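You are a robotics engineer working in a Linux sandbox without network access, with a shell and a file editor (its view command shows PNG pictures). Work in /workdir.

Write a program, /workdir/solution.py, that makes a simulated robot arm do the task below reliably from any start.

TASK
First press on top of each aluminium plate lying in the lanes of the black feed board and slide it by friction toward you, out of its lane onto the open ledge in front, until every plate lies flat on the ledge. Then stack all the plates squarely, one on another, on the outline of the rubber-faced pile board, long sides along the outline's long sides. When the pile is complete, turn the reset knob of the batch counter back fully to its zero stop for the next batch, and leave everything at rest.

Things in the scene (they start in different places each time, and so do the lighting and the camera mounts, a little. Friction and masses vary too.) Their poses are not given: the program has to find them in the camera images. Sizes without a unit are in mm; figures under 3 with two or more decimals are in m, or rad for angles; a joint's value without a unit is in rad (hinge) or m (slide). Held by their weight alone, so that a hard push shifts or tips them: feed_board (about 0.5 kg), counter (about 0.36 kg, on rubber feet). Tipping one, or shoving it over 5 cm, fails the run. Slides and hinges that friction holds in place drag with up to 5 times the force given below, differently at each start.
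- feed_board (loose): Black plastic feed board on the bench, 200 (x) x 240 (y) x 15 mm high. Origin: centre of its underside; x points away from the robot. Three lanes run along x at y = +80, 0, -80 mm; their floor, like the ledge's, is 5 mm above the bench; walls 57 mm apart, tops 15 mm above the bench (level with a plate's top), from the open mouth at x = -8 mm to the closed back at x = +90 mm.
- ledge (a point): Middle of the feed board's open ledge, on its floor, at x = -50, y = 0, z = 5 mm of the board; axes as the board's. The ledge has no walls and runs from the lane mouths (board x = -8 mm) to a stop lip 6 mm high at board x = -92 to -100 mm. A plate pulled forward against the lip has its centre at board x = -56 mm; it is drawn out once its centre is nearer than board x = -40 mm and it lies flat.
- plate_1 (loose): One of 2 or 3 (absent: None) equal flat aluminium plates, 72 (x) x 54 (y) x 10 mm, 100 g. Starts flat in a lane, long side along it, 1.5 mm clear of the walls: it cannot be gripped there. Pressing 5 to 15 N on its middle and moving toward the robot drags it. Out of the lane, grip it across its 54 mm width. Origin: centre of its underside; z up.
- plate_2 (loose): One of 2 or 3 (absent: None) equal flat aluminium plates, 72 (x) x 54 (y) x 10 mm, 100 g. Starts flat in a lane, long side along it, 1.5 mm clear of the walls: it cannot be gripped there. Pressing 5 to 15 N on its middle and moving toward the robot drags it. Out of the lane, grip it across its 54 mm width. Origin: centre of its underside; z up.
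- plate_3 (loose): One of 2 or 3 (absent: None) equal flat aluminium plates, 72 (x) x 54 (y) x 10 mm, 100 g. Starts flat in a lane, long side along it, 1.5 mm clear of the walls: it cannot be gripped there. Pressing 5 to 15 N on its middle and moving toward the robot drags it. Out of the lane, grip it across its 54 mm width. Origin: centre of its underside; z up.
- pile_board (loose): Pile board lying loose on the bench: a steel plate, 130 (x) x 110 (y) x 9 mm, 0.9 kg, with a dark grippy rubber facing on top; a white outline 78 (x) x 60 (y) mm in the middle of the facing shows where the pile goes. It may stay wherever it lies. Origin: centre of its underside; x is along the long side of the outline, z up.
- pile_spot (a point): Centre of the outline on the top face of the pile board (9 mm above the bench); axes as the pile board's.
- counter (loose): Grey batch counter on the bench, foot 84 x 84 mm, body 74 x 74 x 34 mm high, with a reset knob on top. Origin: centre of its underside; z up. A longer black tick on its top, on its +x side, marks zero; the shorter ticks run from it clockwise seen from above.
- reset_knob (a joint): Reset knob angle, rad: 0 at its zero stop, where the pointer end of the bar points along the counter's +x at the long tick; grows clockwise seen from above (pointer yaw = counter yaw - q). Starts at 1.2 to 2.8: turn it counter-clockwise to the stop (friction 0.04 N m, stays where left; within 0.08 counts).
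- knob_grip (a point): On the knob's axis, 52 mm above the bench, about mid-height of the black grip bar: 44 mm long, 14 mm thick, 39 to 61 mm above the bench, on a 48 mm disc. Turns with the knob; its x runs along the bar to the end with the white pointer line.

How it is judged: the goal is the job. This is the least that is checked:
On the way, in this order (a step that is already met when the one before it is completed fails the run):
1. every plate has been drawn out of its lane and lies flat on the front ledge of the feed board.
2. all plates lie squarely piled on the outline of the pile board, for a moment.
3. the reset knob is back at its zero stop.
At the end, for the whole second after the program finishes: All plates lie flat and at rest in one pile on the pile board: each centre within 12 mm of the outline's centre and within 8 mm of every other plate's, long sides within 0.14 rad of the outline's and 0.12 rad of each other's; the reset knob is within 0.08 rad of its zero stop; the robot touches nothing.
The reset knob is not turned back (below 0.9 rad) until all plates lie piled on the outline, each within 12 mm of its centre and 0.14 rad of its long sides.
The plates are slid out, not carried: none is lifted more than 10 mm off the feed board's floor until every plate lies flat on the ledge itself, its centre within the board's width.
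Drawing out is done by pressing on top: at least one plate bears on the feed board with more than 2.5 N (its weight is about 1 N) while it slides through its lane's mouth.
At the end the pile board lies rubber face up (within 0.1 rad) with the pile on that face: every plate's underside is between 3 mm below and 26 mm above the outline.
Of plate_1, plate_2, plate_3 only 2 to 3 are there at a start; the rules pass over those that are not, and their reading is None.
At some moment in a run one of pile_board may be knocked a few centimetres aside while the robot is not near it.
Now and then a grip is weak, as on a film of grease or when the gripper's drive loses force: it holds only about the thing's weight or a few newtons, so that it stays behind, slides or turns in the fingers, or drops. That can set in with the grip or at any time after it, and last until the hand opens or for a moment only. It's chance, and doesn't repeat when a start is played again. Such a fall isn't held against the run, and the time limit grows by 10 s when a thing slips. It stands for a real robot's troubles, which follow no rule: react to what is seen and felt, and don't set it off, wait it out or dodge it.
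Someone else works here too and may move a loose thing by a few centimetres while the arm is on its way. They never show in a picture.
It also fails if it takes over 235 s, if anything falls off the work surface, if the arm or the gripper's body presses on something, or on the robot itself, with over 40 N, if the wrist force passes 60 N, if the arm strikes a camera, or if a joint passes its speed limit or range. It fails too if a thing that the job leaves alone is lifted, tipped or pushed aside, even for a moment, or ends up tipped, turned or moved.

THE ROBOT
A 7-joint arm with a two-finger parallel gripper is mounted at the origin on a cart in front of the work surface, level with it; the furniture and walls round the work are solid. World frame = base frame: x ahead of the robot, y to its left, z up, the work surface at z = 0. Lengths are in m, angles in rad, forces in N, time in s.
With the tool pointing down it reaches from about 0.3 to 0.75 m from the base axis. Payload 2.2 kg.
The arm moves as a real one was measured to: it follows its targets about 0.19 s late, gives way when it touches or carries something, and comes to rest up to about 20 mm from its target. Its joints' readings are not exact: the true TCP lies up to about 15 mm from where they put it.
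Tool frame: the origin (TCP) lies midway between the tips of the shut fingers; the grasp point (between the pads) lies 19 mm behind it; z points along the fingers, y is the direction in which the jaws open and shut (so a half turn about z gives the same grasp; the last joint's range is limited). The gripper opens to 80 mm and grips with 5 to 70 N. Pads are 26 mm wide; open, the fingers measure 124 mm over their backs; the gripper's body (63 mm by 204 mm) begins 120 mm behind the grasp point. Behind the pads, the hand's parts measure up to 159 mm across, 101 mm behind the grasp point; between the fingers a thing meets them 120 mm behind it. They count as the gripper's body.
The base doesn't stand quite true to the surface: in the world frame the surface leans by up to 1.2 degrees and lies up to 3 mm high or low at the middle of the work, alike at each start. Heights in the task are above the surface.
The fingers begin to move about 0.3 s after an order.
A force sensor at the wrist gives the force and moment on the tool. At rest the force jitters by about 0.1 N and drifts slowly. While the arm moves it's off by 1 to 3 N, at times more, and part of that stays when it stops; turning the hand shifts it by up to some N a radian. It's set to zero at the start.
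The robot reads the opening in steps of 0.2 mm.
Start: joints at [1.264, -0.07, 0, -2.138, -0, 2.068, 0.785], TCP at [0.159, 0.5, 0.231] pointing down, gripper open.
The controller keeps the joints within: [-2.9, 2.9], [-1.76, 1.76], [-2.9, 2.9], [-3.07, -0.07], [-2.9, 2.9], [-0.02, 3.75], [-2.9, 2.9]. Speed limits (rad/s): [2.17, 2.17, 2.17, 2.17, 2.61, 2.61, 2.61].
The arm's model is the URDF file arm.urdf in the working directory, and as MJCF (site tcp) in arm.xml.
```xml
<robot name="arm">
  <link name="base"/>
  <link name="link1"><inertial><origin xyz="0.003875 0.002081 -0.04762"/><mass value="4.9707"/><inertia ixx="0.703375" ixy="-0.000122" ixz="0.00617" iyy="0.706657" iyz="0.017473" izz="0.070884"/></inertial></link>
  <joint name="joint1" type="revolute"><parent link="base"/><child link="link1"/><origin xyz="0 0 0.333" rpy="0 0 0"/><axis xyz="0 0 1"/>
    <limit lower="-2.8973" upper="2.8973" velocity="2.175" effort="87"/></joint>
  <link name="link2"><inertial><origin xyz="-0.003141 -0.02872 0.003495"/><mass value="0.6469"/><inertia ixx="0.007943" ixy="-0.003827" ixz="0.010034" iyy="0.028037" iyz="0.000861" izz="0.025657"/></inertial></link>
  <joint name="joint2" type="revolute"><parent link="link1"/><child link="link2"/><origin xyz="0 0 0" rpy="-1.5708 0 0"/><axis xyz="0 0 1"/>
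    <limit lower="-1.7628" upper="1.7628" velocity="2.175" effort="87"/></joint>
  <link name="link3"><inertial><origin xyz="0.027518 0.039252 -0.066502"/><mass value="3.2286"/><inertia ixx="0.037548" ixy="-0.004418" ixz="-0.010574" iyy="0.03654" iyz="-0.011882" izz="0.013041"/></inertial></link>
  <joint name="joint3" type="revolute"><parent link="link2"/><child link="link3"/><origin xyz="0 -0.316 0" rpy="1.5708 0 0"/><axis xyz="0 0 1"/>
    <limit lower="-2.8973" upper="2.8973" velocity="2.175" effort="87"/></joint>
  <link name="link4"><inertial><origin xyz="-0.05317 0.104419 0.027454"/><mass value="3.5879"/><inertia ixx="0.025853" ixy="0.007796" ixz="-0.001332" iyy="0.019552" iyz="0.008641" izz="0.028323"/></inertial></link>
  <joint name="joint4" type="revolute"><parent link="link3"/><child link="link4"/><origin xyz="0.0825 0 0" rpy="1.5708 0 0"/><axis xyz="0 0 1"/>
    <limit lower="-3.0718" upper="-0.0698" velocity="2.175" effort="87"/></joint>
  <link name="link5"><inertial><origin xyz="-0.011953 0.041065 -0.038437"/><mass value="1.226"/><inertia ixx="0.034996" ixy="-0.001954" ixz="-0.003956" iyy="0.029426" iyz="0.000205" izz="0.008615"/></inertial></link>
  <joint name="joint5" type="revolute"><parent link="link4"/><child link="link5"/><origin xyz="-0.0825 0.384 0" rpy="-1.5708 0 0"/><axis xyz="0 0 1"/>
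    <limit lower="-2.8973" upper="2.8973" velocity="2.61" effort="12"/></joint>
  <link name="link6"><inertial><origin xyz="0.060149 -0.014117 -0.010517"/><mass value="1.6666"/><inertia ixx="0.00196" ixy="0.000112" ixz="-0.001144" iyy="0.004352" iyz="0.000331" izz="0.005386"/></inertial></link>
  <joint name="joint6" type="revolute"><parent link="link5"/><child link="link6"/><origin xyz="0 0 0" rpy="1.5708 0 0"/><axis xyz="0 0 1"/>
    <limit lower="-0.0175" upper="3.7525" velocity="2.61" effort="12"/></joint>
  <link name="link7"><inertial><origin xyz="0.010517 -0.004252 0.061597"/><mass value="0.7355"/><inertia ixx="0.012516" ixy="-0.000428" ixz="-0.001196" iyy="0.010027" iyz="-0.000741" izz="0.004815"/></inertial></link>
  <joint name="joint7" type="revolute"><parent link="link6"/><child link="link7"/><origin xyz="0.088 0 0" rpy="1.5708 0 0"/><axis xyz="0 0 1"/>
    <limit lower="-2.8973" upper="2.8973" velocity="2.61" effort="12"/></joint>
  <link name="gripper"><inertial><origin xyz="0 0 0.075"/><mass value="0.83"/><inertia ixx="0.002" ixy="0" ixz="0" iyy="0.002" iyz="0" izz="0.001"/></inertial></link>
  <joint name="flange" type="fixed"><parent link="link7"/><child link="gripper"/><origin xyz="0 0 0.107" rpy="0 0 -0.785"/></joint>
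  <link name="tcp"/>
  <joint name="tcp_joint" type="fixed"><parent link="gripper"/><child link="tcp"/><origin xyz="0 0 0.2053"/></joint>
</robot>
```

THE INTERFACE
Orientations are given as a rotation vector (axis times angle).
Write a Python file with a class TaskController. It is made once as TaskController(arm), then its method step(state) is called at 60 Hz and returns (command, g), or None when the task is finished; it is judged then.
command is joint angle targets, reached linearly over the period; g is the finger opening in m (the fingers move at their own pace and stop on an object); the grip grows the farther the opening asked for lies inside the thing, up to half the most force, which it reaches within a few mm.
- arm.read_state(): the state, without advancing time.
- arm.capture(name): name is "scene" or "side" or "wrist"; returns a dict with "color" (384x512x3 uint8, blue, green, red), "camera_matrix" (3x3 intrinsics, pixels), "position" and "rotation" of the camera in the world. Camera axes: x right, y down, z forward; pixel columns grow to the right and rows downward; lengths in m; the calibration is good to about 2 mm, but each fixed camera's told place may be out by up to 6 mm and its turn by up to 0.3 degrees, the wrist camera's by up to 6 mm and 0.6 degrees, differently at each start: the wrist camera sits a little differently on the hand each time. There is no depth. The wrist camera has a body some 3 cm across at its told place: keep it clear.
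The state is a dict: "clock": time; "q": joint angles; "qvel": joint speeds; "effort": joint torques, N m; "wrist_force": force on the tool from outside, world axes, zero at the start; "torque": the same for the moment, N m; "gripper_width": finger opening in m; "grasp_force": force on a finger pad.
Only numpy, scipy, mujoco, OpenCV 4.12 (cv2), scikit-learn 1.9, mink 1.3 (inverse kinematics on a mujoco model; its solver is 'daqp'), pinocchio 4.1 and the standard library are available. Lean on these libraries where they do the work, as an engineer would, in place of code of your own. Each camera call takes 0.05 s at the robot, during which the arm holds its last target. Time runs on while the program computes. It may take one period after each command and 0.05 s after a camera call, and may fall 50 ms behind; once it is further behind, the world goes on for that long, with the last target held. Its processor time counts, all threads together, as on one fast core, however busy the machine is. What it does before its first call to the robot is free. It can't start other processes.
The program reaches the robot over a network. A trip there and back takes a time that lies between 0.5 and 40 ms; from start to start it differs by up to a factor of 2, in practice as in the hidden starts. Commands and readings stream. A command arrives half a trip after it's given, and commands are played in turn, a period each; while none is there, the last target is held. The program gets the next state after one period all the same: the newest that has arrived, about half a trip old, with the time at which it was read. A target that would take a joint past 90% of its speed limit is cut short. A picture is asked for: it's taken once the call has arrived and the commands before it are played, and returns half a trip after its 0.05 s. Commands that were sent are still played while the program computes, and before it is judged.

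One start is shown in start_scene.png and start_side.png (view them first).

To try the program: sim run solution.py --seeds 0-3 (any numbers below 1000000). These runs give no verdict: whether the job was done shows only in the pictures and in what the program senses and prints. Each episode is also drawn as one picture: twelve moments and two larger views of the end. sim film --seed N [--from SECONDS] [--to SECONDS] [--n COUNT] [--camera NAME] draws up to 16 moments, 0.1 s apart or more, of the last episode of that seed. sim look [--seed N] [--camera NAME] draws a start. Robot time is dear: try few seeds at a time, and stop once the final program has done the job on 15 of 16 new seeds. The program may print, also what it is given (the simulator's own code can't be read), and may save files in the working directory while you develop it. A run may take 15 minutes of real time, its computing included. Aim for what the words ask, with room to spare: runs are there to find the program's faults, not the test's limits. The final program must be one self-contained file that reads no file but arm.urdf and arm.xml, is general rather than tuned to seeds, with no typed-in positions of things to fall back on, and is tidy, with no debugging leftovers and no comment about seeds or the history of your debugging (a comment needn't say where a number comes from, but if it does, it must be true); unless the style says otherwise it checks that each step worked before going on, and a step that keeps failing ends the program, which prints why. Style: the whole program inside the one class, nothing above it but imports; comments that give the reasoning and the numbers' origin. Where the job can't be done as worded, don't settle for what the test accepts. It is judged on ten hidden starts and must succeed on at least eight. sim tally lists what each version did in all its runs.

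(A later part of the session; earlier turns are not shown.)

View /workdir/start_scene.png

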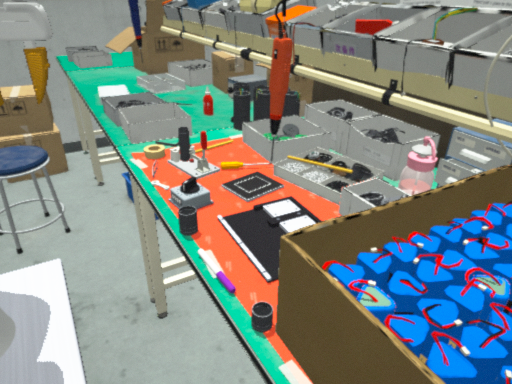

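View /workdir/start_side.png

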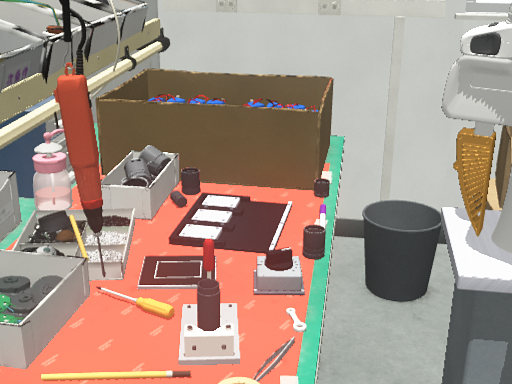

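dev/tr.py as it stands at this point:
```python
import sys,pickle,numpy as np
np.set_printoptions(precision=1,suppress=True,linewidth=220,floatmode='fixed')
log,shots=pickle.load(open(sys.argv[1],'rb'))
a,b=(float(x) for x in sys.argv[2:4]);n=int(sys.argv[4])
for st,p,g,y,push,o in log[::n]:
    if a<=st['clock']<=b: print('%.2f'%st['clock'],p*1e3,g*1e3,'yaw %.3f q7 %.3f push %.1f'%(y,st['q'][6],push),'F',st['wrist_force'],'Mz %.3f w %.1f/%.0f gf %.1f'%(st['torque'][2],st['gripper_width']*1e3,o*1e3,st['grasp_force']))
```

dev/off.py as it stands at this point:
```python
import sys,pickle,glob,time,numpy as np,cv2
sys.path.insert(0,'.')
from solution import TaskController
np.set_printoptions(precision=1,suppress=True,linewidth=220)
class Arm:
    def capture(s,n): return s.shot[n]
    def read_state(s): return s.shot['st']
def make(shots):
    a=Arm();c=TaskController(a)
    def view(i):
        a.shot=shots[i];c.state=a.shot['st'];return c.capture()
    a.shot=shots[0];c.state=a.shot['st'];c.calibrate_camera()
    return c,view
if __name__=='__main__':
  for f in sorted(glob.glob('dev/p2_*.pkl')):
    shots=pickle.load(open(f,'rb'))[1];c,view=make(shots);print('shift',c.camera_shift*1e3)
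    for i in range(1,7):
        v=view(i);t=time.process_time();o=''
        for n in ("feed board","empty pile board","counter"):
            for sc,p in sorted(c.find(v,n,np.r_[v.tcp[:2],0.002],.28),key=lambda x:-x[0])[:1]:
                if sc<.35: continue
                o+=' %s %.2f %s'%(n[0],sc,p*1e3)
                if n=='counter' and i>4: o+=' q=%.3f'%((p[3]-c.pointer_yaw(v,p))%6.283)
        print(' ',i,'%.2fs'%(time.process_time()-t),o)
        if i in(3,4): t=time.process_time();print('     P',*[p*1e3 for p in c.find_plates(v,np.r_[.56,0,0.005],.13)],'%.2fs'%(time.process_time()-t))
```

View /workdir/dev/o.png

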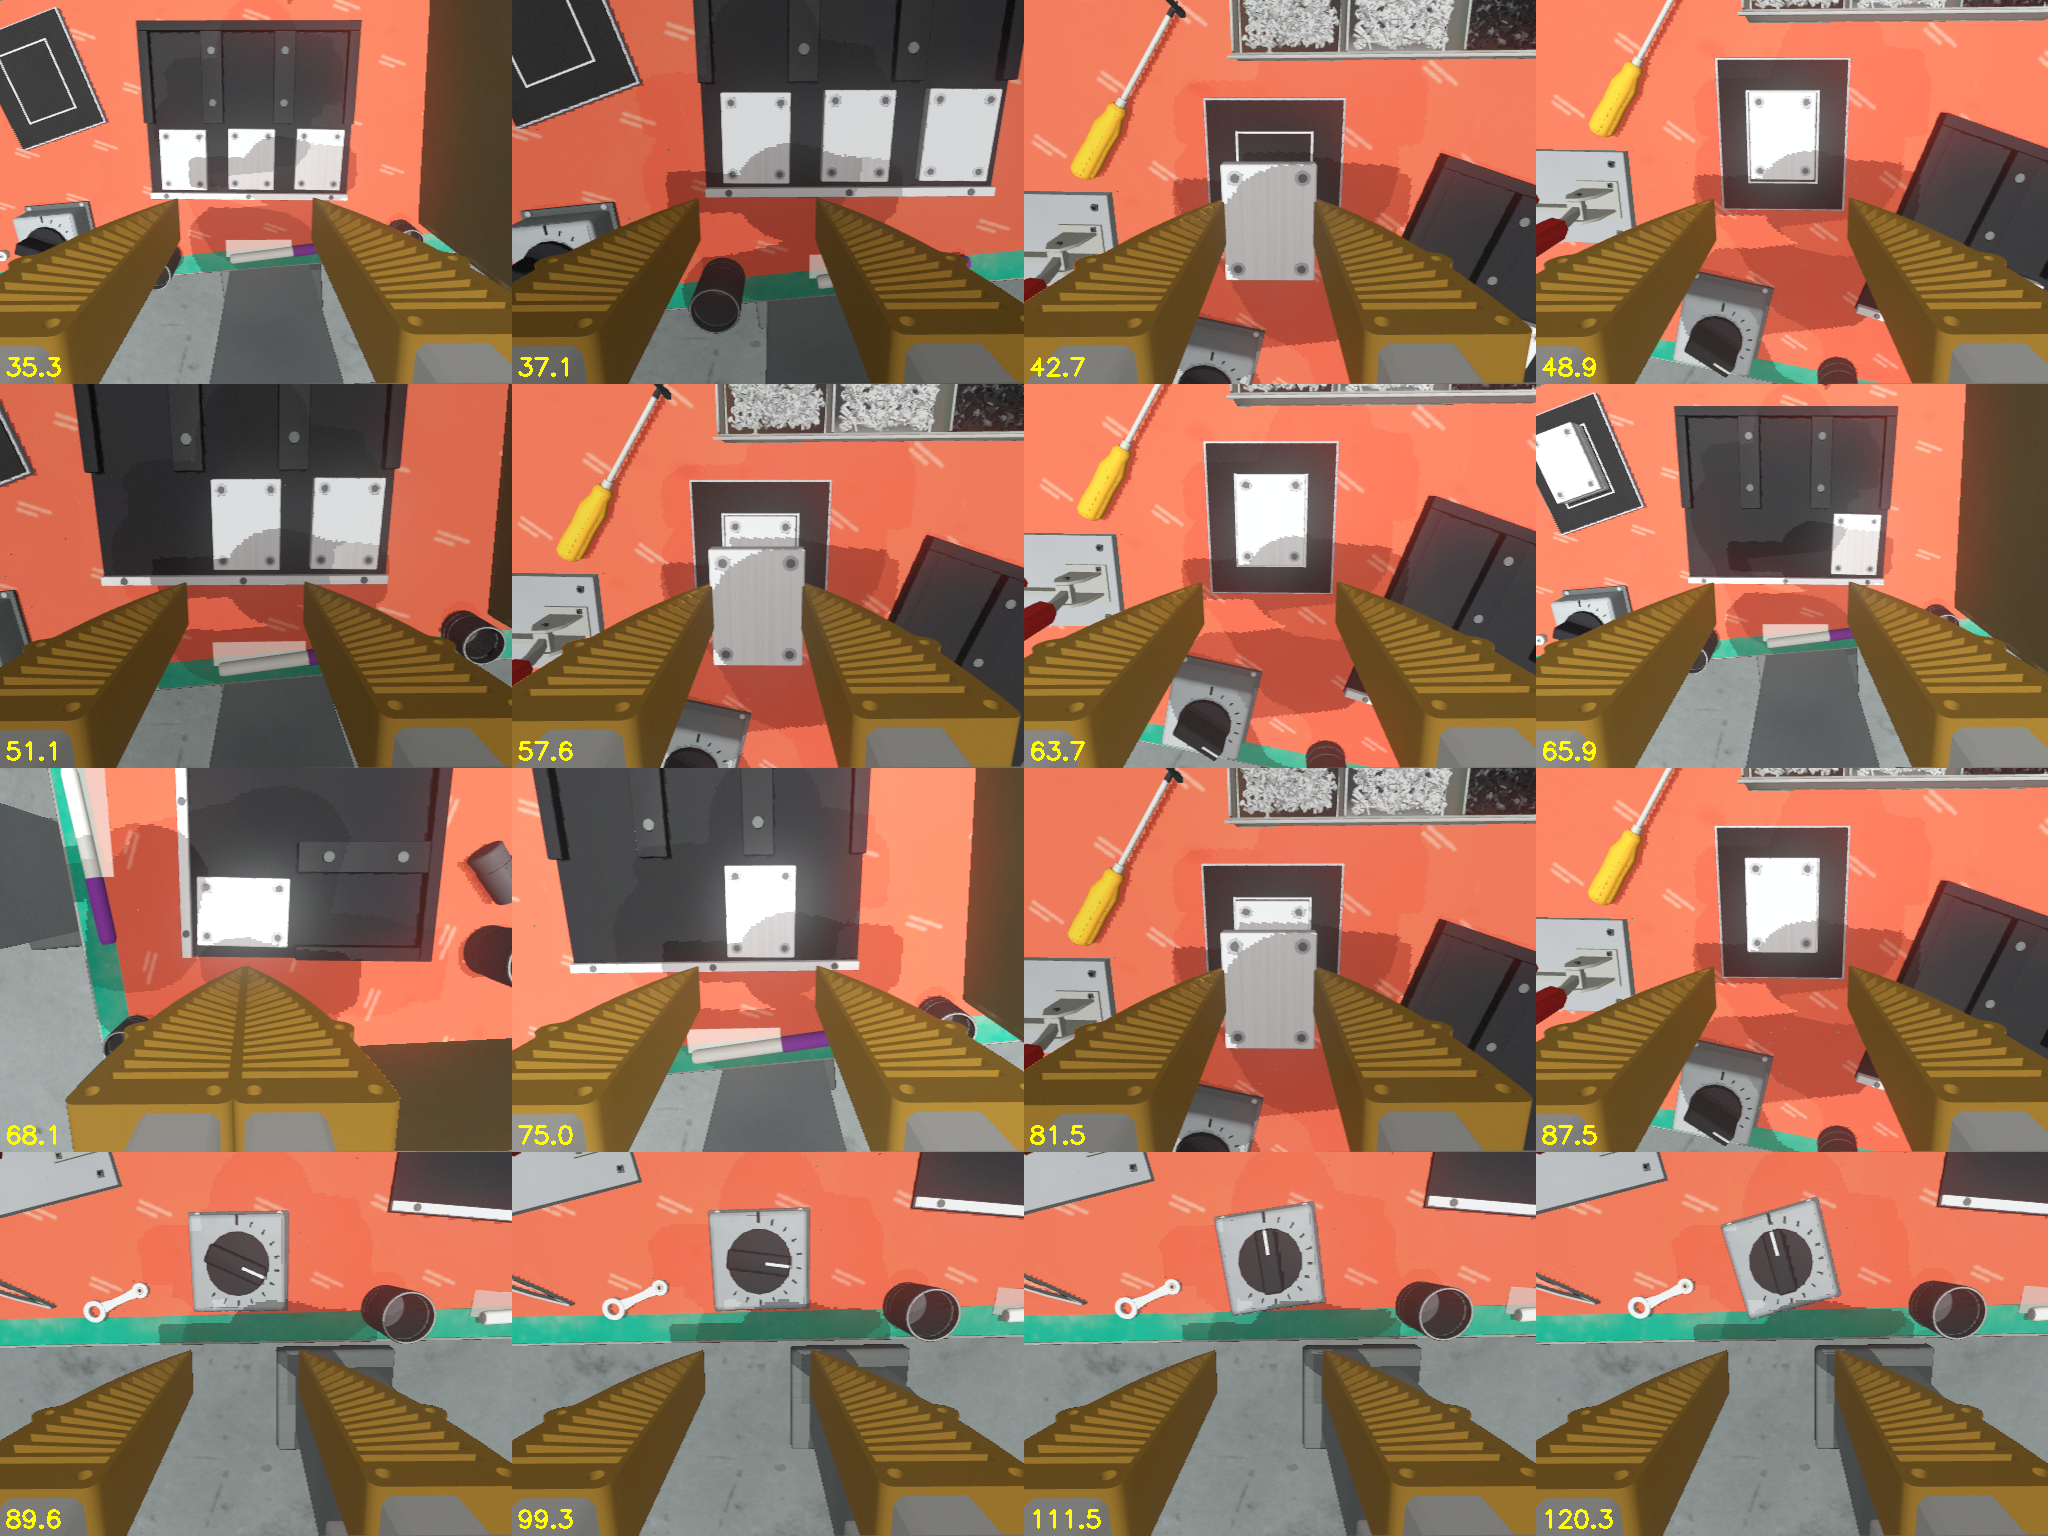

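```bash
cd /workdir; python dev/tr.py dev/r_20482966.pkl 115.2 117.5 3 | cut -c1-6,44-; python dev/tr.py dev/r_20482966.pkl 107.3 107.9 1 | cut -c1-6,44-;python dev/tr.py dev/r_20482966.pkl 93.5 96.5 6 | cut -c1-6,44-
cat > dev/q2.py <<'E'
from off import *
np.set_printoptions(precision=1)
log,shots=pickle.load(open(sys.argv[1],'rb'));c,view=make(shots)
for i in range(3,len(shots)):
    v=view(i)
    if abs(v.yaw)>.02 or not .09<v.tcp[2]<.12: continue
    for s,p in c.find(v,'counter',np.r_[v.tcp[0]+.064,v.tcp[1],0.003],.04)[:1]: print('%.1f %.2f'%(shots[i]['st']['clock'],s),p*1e3,c.pointer_yaw(v,p))
E
python dev/q2.py dev/r_20482966.pkl
```

```text
115.22.4] yaw 0.154 q7 1.142 push 0.0 F [-0.1  2.9 -0.1] Mz -0.022 w 63.9/0 gf 0.0
115.27.4] yaw 0.154 q7 1.142 push 0.0 F [-0.1  2.8  0.1] Mz -0.031 w 63.9/0 gf 0.0
115.32.4] yaw 0.154 q7 1.142 push 0.0 F [-0.0  2.9 -0.0] Mz -0.034 w 61.8/0 gf 0.0
115.37.4] yaw 0.154 q7 1.142 push 0.0 F [-0.1  3.0 -0.1] Mz -0.027 w 57.7/0 gf 0.0
115.42.4] yaw 0.154 q7 1.142 push 0.0 F [-0.1  2.9 -0.0] Mz -0.025 w 53.2/0 gf 0.0
115.47.4] yaw 0.154 q7 1.142 push 0.0 F [-0.2  2.6  0.4] Mz -0.027 w 48.4/0 gf 0.3
115.52.4] yaw 0.154 q7 1.142 push 0.0 F [-0.0  2.5  0.4] Mz -0.030 w 43.2/0 gf 0.2
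115.57.4] yaw 0.154 q7 1.141 push 0.0 F [0.1 2.5 0.0] Mz -0.030 w 38.3/0 gf 0.1
115.62.4] yaw 0.154 q7 1.141 push 0.0 F [-0.2  2.8 -0.0] Mz -0.029 w 33.4/0 gf 0.0
115.67.4] yaw 0.154 q7 1.141 push 0.0 F [-0.0  2.9  0.0] Mz -0.025 w 28.3/0 gf 0.0
115.72.4] yaw 0.154 q7 1.141 push 0.0 F [-0.2  2.9  0.1] Mz -0.027 w 23.4/0 gf 0.0
115.77.4] yaw 0.154 q7 1.141 push 0.0 F [0.1 1.5 0.1] Mz -0.025 w 18.3/0 gf 0.7
115.82.4] yaw 0.154 q7 1.140 push 0.0 F [-0.5  2.9  1.1] Mz -0.016 w 13.4/0 gf 6.5
115.87.4] yaw 0.154 q7 1.140 push 0.0 F [ 0.4  2.6 -0.2] Mz -0.075 w 11.9/0 gf 35.0
115.92.4] yaw 0.154 q7 1.140 push 0.0 F [ 0.3  2.5 -0.2] Mz -0.080 w 11.9/0 gf 35.0
115.97.4] yaw 0.154 q7 1.140 push 0.0 F [ 0.1  2.7 -0.4] Mz -0.062 w 11.9/0 gf 35.0
116.02.4] yaw 0.154 q7 1.140 push 1.0 F [ 0.3  2.8 -0.4] Mz -0.053 w 11.9/0 gf 35.0
116.07.4] yaw 0.154 q7 1.140 push 2.0 F [ 0.1  2.7 -0.3] Mz -0.063 w 11.9/0 gf 35.0
116.12.4] yaw 0.154 q7 1.140 push 3.0 F [ 0.2  2.6 -0.3] Mz -0.069 w 11.9/0 gf 35.0
116.17.4] yaw 0.154 q7 1.140 push 4.0 F [ 0.2  2.7 -0.2] Mz -0.066 w 11.9/0 gf 35.0
116.22.4] yaw 0.154 q7 1.140 push 5.0 F [0.8 3.1 0.7] Mz -0.061 w 11.9/0 gf 35.0
116.27.4] yaw 0.154 q7 1.140 push 5.7 F [1.0 3.3 1.3] Mz -0.068 w 11.9/0 gf 35.0
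116.32.4] yaw 0.154 q7 1.140 push 6.3 F [1.1 3.1 2.1] Mz -0.064 w 11.9/0 gf 35.0
116.37.4] yaw 0.154 q7 1.140 push 6.8 F [1.1 3.2 3.2] Mz -0.071 w 11.9/0 gf 35.0
116.42.4] yaw 0.164 q7 1.140 push 7.2 F [1.2 3.2 3.7] Mz -0.065 w 11.9/0 gf 35.0
116.47.4] yaw 0.174 q7 1.140 push 7.6 F [1.1 3.2 4.3] Mz -0.071 w 11.9/0 gf 35.0
116.52.4] yaw 0.184 q7 1.137 push 7.9 F [0.8 3.5 5.1] Mz -0.175 w 11.9/0 gf 35.0
116.57.4] yaw 0.194 q7 1.128 push 8.2 F [0.6 3.4 6.2] Mz -0.238 w 11.9/0 gf 35.1
116.62.4] yaw 0.204 q7 1.120 push 8.4 F [0.1 3.1 7.1] Mz -0.275 w 11.9/0 gf 35.1
116.67.4] yaw 0.214 q7 1.111 push 8.5 F [-0.1  2.8  8.0] Mz -0.279 w 11.9/0 gf 35.1
116.72.4] yaw 0.224 q7 1.102 push 8.6 F [-0.1  2.8  8.2] Mz -0.294 w 11.9/0 gf 35.1
116.77.4] yaw 0.234 q7 1.093 push 8.6 F [-0.2  2.7  8.4] Mz -0.303 w 11.9/0 gf 35.1
116.82.4] yaw 0.244 q7 1.083 push 8.7 F [-0.3  2.7  8.4] Mz -0.303 w 11.9/0 gf 35.1
116.87.4] yaw 0.254 q7 1.074 push 8.7 F [-0.2  3.1  8.7] Mz -0.306 w 11.9/0 gf 35.1
116.92.4] yaw 0.264 q7 1.064 push 8.7 F [-0.3  2.7  8.5] Mz -0.300 w 11.9/0 gf 35.1
116.97.4] yaw 0.271 q7 1.054 push 8.8 F [-0.3  2.5  8.8] Mz -0.308 w 11.9/0 gf 35.1
117.02.4] yaw 0.271 q7 1.044 push 6.9 F [-0.6  2.5  8.9] Mz -0.299 w 11.9/0 gf 35.1
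117.07.4] yaw 0.271 q7 1.034 push 5.0 F [-0.3  2.2  8.9] Mz -0.304 w 11.9/0 gf 35.1
117.12.4] yaw 0.271 q7 1.030 push 3.1 F [-0.2  2.7  7.9] Mz -0.280 w 11.9/0 gf 35.1
117.17.4] yaw 0.271 q7 1.030 push 1.3 F [-0.1  2.8  5.9] Mz -0.231 w 11.9/0 gf 35.1
117.22.4] yaw 0.271 q7 1.029 push 0.0 F [-0.0  2.5  4.2] Mz -0.184 w 11.9/64 gf 35.1
117.27.4] yaw 0.271 q7 1.027 push 0.0 F [-0.1  2.5  2.4] Mz -0.132 w 11.9/64 gf 35.0
117.32.4] yaw 0.271 q7 1.026 push 0.0 F [-0.5  2.5  0.7] Mz -0.101 w 11.9/64 gf 35.0
117.37.4] yaw 0.271 q7 1.024 push 0.0 F [-0.8  2.3  0.5] Mz -0.104 w 11.9/64 gf 35.0
117.42.4] yaw 0.271 q7 1.023 push 0.0 F [-0.8  2.3  0.4] Mz -0.103 w 11.9/64 gf 35.0
117.47.4] yaw 0.271 q7 1.022 push 0.0 F [-0.8  2.4  0.5] Mz -0.099 w 11.9/64 gf 35.0
107.31.2] yaw 1.666 q7 -0.348 push 9.7 F [ 0.2 -0.9  8.9] Mz -0.116 w 41.5/0 gf 36.3
107.33.2] yaw 1.669 q7 -0.351 push 9.7 F [ 0.1 -1.1  9.0] Mz -0.114 w 41.5/0 gf 36.4
107.34.2] yaw 1.672 q7 -0.354 push 9.7 F [-0.1 -1.1  9.0] Mz -0.117 w 41.5/0 gf 36.4
107.36.2] yaw 1.676 q7 -0.358 push 9.7 F [-0.1 -1.1  9.1] Mz -0.121 w 41.5/0 gf 36.4
107.38.2] yaw 1.679 q7 -0.361 push 9.7 F [-0.1 -1.4  9.1] Mz -0.120 w 41.5/0 gf 36.4
107.39.2] yaw 1.682 q7 -0.364 push 9.7 F [ 0.1 -1.6  9.3] Mz -0.116 w 41.5/0 gf 36.4
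107.41.2] yaw 1.686 q7 -0.368 push 9.7 F [-0.0 -1.4  9.5] Mz -0.113 w 41.5/0 gf 36.4
107.42.2] yaw 1.689 q7 -0.371 push 9.7 F [ 0.1 -1.6  9.3] Mz -0.113 w 41.5/0 gf 36.4
107.44.2] yaw 1.692 q7 -0.374 push 9.6 F [ 0.2 -1.5  9.1] Mz -0.112 w 41.5/0 gf 36.4
107.46.2] yaw 1.696 q7 -0.378 push 9.6 F [ 0.4 -1.5  9.1] Mz -0.115 w 41.5/0 gf 36.4
107.47.2] yaw 1.699 q7 -0.381 push 9.6 F [ 0.2 -1.8  9.2] Mz -0.118 w 41.5/0 gf 36.4
107.49.2] yaw 1.702 q7 -0.384 push 9.6 F [ 0.2 -1.5  9.2] Mz -0.115 w 41.5/0 gf 36.4
107.51.2] yaw 1.706 q7 -0.388 push 9.6 F [ 0.2 -1.4  9.1] Mz -0.120 w 41.5/0 gf 36.4
107.53.2] yaw 1.709 q7 -0.391 push 9.6 F [ 0.0 -1.3  8.8] Mz -0.129 w 41.5/0 gf 36.4
107.54.2] yaw 1.712 q7 -0.394 push 9.6 F [ 0.2 -1.6  8.8] Mz -0.121 w 41.5/0 gf 36.4
107.56.2] yaw 1.716 q7 -0.398 push 9.6 F [ 0.2 -1.3  8.8] Mz -0.117 w 41.5/0 gf 36.4
107.58.2] yaw 1.719 q7 -0.401 push 9.7 F [ 0.1 -1.4  9.0] Mz -0.116 w 41.5/0 gf 36.4
107.59.2] yaw 1.722 q7 -0.404 push 9.7 F [ 0.2 -1.4  8.7] Mz -0.117 w 41.5/0 gf 36.4
107.61.2] yaw 1.726 q7 -0.408 push 9.7 F [ 0.5 -1.4  8.9] Mz -0.188 w 41.5/0 gf 36.4
107.62.2] yaw 1.726 q7 -0.411 push 9.7 F [ 0.5 -1.8  9.1] Mz -0.208 w 41.5/0 gf 36.4
107.64.2] yaw 1.726 q7 -0.414 push 9.0 F [ 0.8 -2.1  9.1] Mz -0.222 w 41.5/0 gf 36.4
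107.66.2] yaw 1.726 q7 -0.417 push 8.3 F [ 0.8 -2.0  9.2] Mz -0.223 w 41.5/0 gf 36.4
107.67.2] yaw 1.726 q7 -0.420 push 7.6 F [ 0.9 -2.0  9.3] Mz -0.218 w 41.5/0 gf 36.4
107.69.2] yaw 1.726 q7 -0.423 push 6.9 F [ 1.1 -2.1  8.9] Mz -0.214 w 41.5/0 gf 36.4
107.71.2] yaw 1.726 q7 -0.426 push 6.2 F [ 0.8 -2.0  9.0] Mz -0.218 w 41.5/0 gf 36.4
107.72.2] yaw 1.726 q7 -0.429 push 5.5 F [ 0.7 -1.8  9.1] Mz -0.220 w 41.5/0 gf 36.4
107.74.2] yaw 1.726 q7 -0.432 push 4.8 F [ 0.6 -1.8  9.2] Mz -0.150 w 41.5/0 gf 36.4
107.76.2] yaw 1.726 q7 -0.432 push 4.1 F [ 0.5 -1.7  9.0] Mz -0.196 w 41.5/0 gf 36.4
107.78.2] yaw 1.726 q7 -0.432 push 3.5 F [ 0.6 -2.0  8.6] Mz -0.175 w 41.5/0 gf 36.4
107.79.2] yaw 1.726 q7 -0.432 push 2.8 F [ 0.8 -2.0  7.7] Mz -0.182 w 41.5/0 gf 36.3
107.81.2] yaw 1.726 q7 -0.432 push 2.1 F [ 0.9 -2.0  7.0] Mz -0.177 w 41.5/0 gf 36.3
107.83.2] yaw 1.726 q7 -0.432 push 1.4 F [ 1.0 -1.9  5.9] Mz -0.176 w 41.5/0 gf 36.3
107.84.2] yaw 1.726 q7 -0.432 push 0.7 F [ 1.0 -2.1  5.6] Mz -0.146 w 41.5/0 gf 36.3
107.86.2] yaw 1.726 q7 -0.432 push 0.0 F [ 1.1 -2.0  4.9] Mz -0.145 w 41.5/0 gf 36.2
107.88.2] yaw 1.726 q7 -0.432 push 0.0 F [ 1.1 -2.1  4.3] Mz -0.132 w 41.5/64 gf 36.2
107.89.2] yaw 1.726 q7 -0.432 push 0.0 F [ 1.1 -2.1  3.6] Mz -0.131 w 41.5/64 gf 36.2
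93.50 9] yaw 1.162 q7 0.129 push 0.0 F [ 0.1  0.4 -0.2] Mz -0.002 w 63.9/0 gf 0.0
93.60 9] yaw 1.162 q7 0.129 push 0.0 F [-0.1  0.4  0.0] Mz -0.004 w 63.9/0 gf 0.0
93.70 9] yaw 1.162 q7 0.129 push 0.0 F [-0.1  0.3 -0.1] Mz -0.003 w 63.7/0 gf 0.0
93.80 9] yaw 1.162 q7 0.129 push 0.0 F [-0.2  0.3 -0.0] Mz 0.005 w 56.2/0 gf 0.0
93.90 9] yaw 1.162 q7 0.129 push 0.0 F [0.1 0.2 0.0] Mz 0.004 w 46.6/0 gf 0.0
94.00 9] yaw 1.162 q7 0.129 push 0.0 F [-0.1  0.3  0.0] Mz -0.003 w 36.6/0 gf 0.0
94.10 9] yaw 1.162 q7 0.129 push 0.0 F [0.1 0.2 0.1] Mz 0.003 w 26.6/0 gf 0.0
94.20 9] yaw 1.162 q7 0.129 push 0.0 F [ 0.1  0.4 -0.1] Mz 0.003 w 16.6/0 gf 0.1
94.30 9] yaw 1.162 q7 0.129 push 0.0 F [-0.1  0.3 -0.1] Mz -0.015 w 11.9/0 gf 35.0
94.40 9] yaw 1.162 q7 0.129 push 0.3 F [-0.2  0.3 -0.1] Mz -0.007 w 11.9/0 gf 35.0
94.50 9] yaw 1.162 q7 0.129 push 2.3 F [-0.2  0.1 -0.1] Mz -0.004 w 11.9/0 gf 35.0
94.60 9] yaw 1.162 q7 0.129 push 4.3 F [-0.3  0.4  0.8] Mz -0.013 w 11.9/0 gf 35.0
94.70 9] yaw 1.162 q7 0.129 push 5.9 F [-0.5  0.8  2.8] Mz -0.004 w 11.9/0 gf 35.0
94.80 9] yaw 1.162 q7 0.129 push 6.7 F [-0.5  0.9  4.7] Mz -0.004 w 11.9/0 gf 35.0
94.90 9] yaw 1.176 q7 0.129 push 7.3 F [-0.5  0.7  5.3] Mz -0.011 w 11.9/0 gf 35.0
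95.00 9] yaw 1.226 q7 0.125 push 7.8 F [-1.0  0.6  6.2] Mz -0.124 w 11.9/0 gf 35.0
95.10 9] yaw 1.306 q7 0.090 push 8.2 F [-1.9  0.1  6.9] Mz -0.177 w 11.9/0 gf 35.0
95.20 9] yaw 1.386 q7 0.016 push 8.4 F [-3.8 -0.5  9.9] Mz -0.161 w 11.9/0 gf 35.0
95.30 9] yaw 1.437 q7 -0.068 push 8.2 F [-3.6 -1.1 12.5] Mz -0.141 w 11.9/0 gf 35.1
95.40 9] yaw 1.450 q7 -0.131 push 7.6 F [-3.6 -1.0 13.1] Mz -0.124 w 11.9/0 gf 35.1
95.50 9] yaw 1.450 q7 -0.153 push 5.4 F [-3.9 -1.2 12.9] Mz -0.132 w 11.9/0 gf 35.1
95.60 9] yaw 1.450 q7 -0.154 push 2.2 F [-2.8 -1.0 10.3] Mz -0.137 w 11.9/0 gf 35.0
95.70 9] yaw 1.450 q7 -0.154 push 0.0 F [-0.8 -0.8  4.2] Mz -0.120 w 11.9/64 gf 35.0
95.80 9] yaw 1.450 q7 -0.154 push 0.0 F [ 0.5 -1.0  0.2] Mz -0.059 w 11.9/64 gf 35.0
95.90 9] yaw 1.450 q7 -0.155 push 0.0 F [ 0.5 -1.0  0.1] Mz -0.053 w 11.9/64 gf 35.0
96.00 9] yaw 1.450 q7 -0.156 push 0.0 F [ 0.3 -0.8  0.1] Mz -0.062 w 11.9/64 gf 35.0
96.10 9] yaw 1.450 q7 -0.157 push 0.0 F [ 0.4 -0.4 -0.0] Mz 0.008 w 16.8/64 gf 0.0
96.20 9] yaw 1.450 q7 -0.158 push 0.0 F [ 0.5 -0.4  0.0] Mz 0.005 w 26.0/64 gf 0.0
96.30 9] yaw 1.450 q7 -0.159 push 0.0 F [ 0.6 -0.4 -0.0] Mz 0.005 w 36.0/64 gf 0.0
96.40 9] yaw 1.450 q7 -0.159 push 0.0 F [ 0.4 -0.3  0.1] Mz 0.007 w 46.0/64 gf 0.0
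96.50 9] yaw 1.450 q7 -0.159 push 0.0 F [ 0.4 -0.4 -0.2] Mz 0.001 w 56.0/64 gf 0.0
89.6 0.56 [456.5 253.    3.   17.5] 4.3043514923782125
99.3 0.60 [455.4 253.2   3.   34.9] 4.591563294057117
111.5 0.69 [454.9 254.4   3.  148.4] 0.15423918410672655
120.3 0.58 [454.  256.9   3.  270.5] 0.27192362916820284
129.1 0.67 [453.2 258.1   3.  384. ] 0.396206766997678
138.0 0.62 [452.  260.3   3.  514.9] 0.516501780126194
146.9 0.55 [451.1 261.7   3.  637. ] 0.6356872048784331
```

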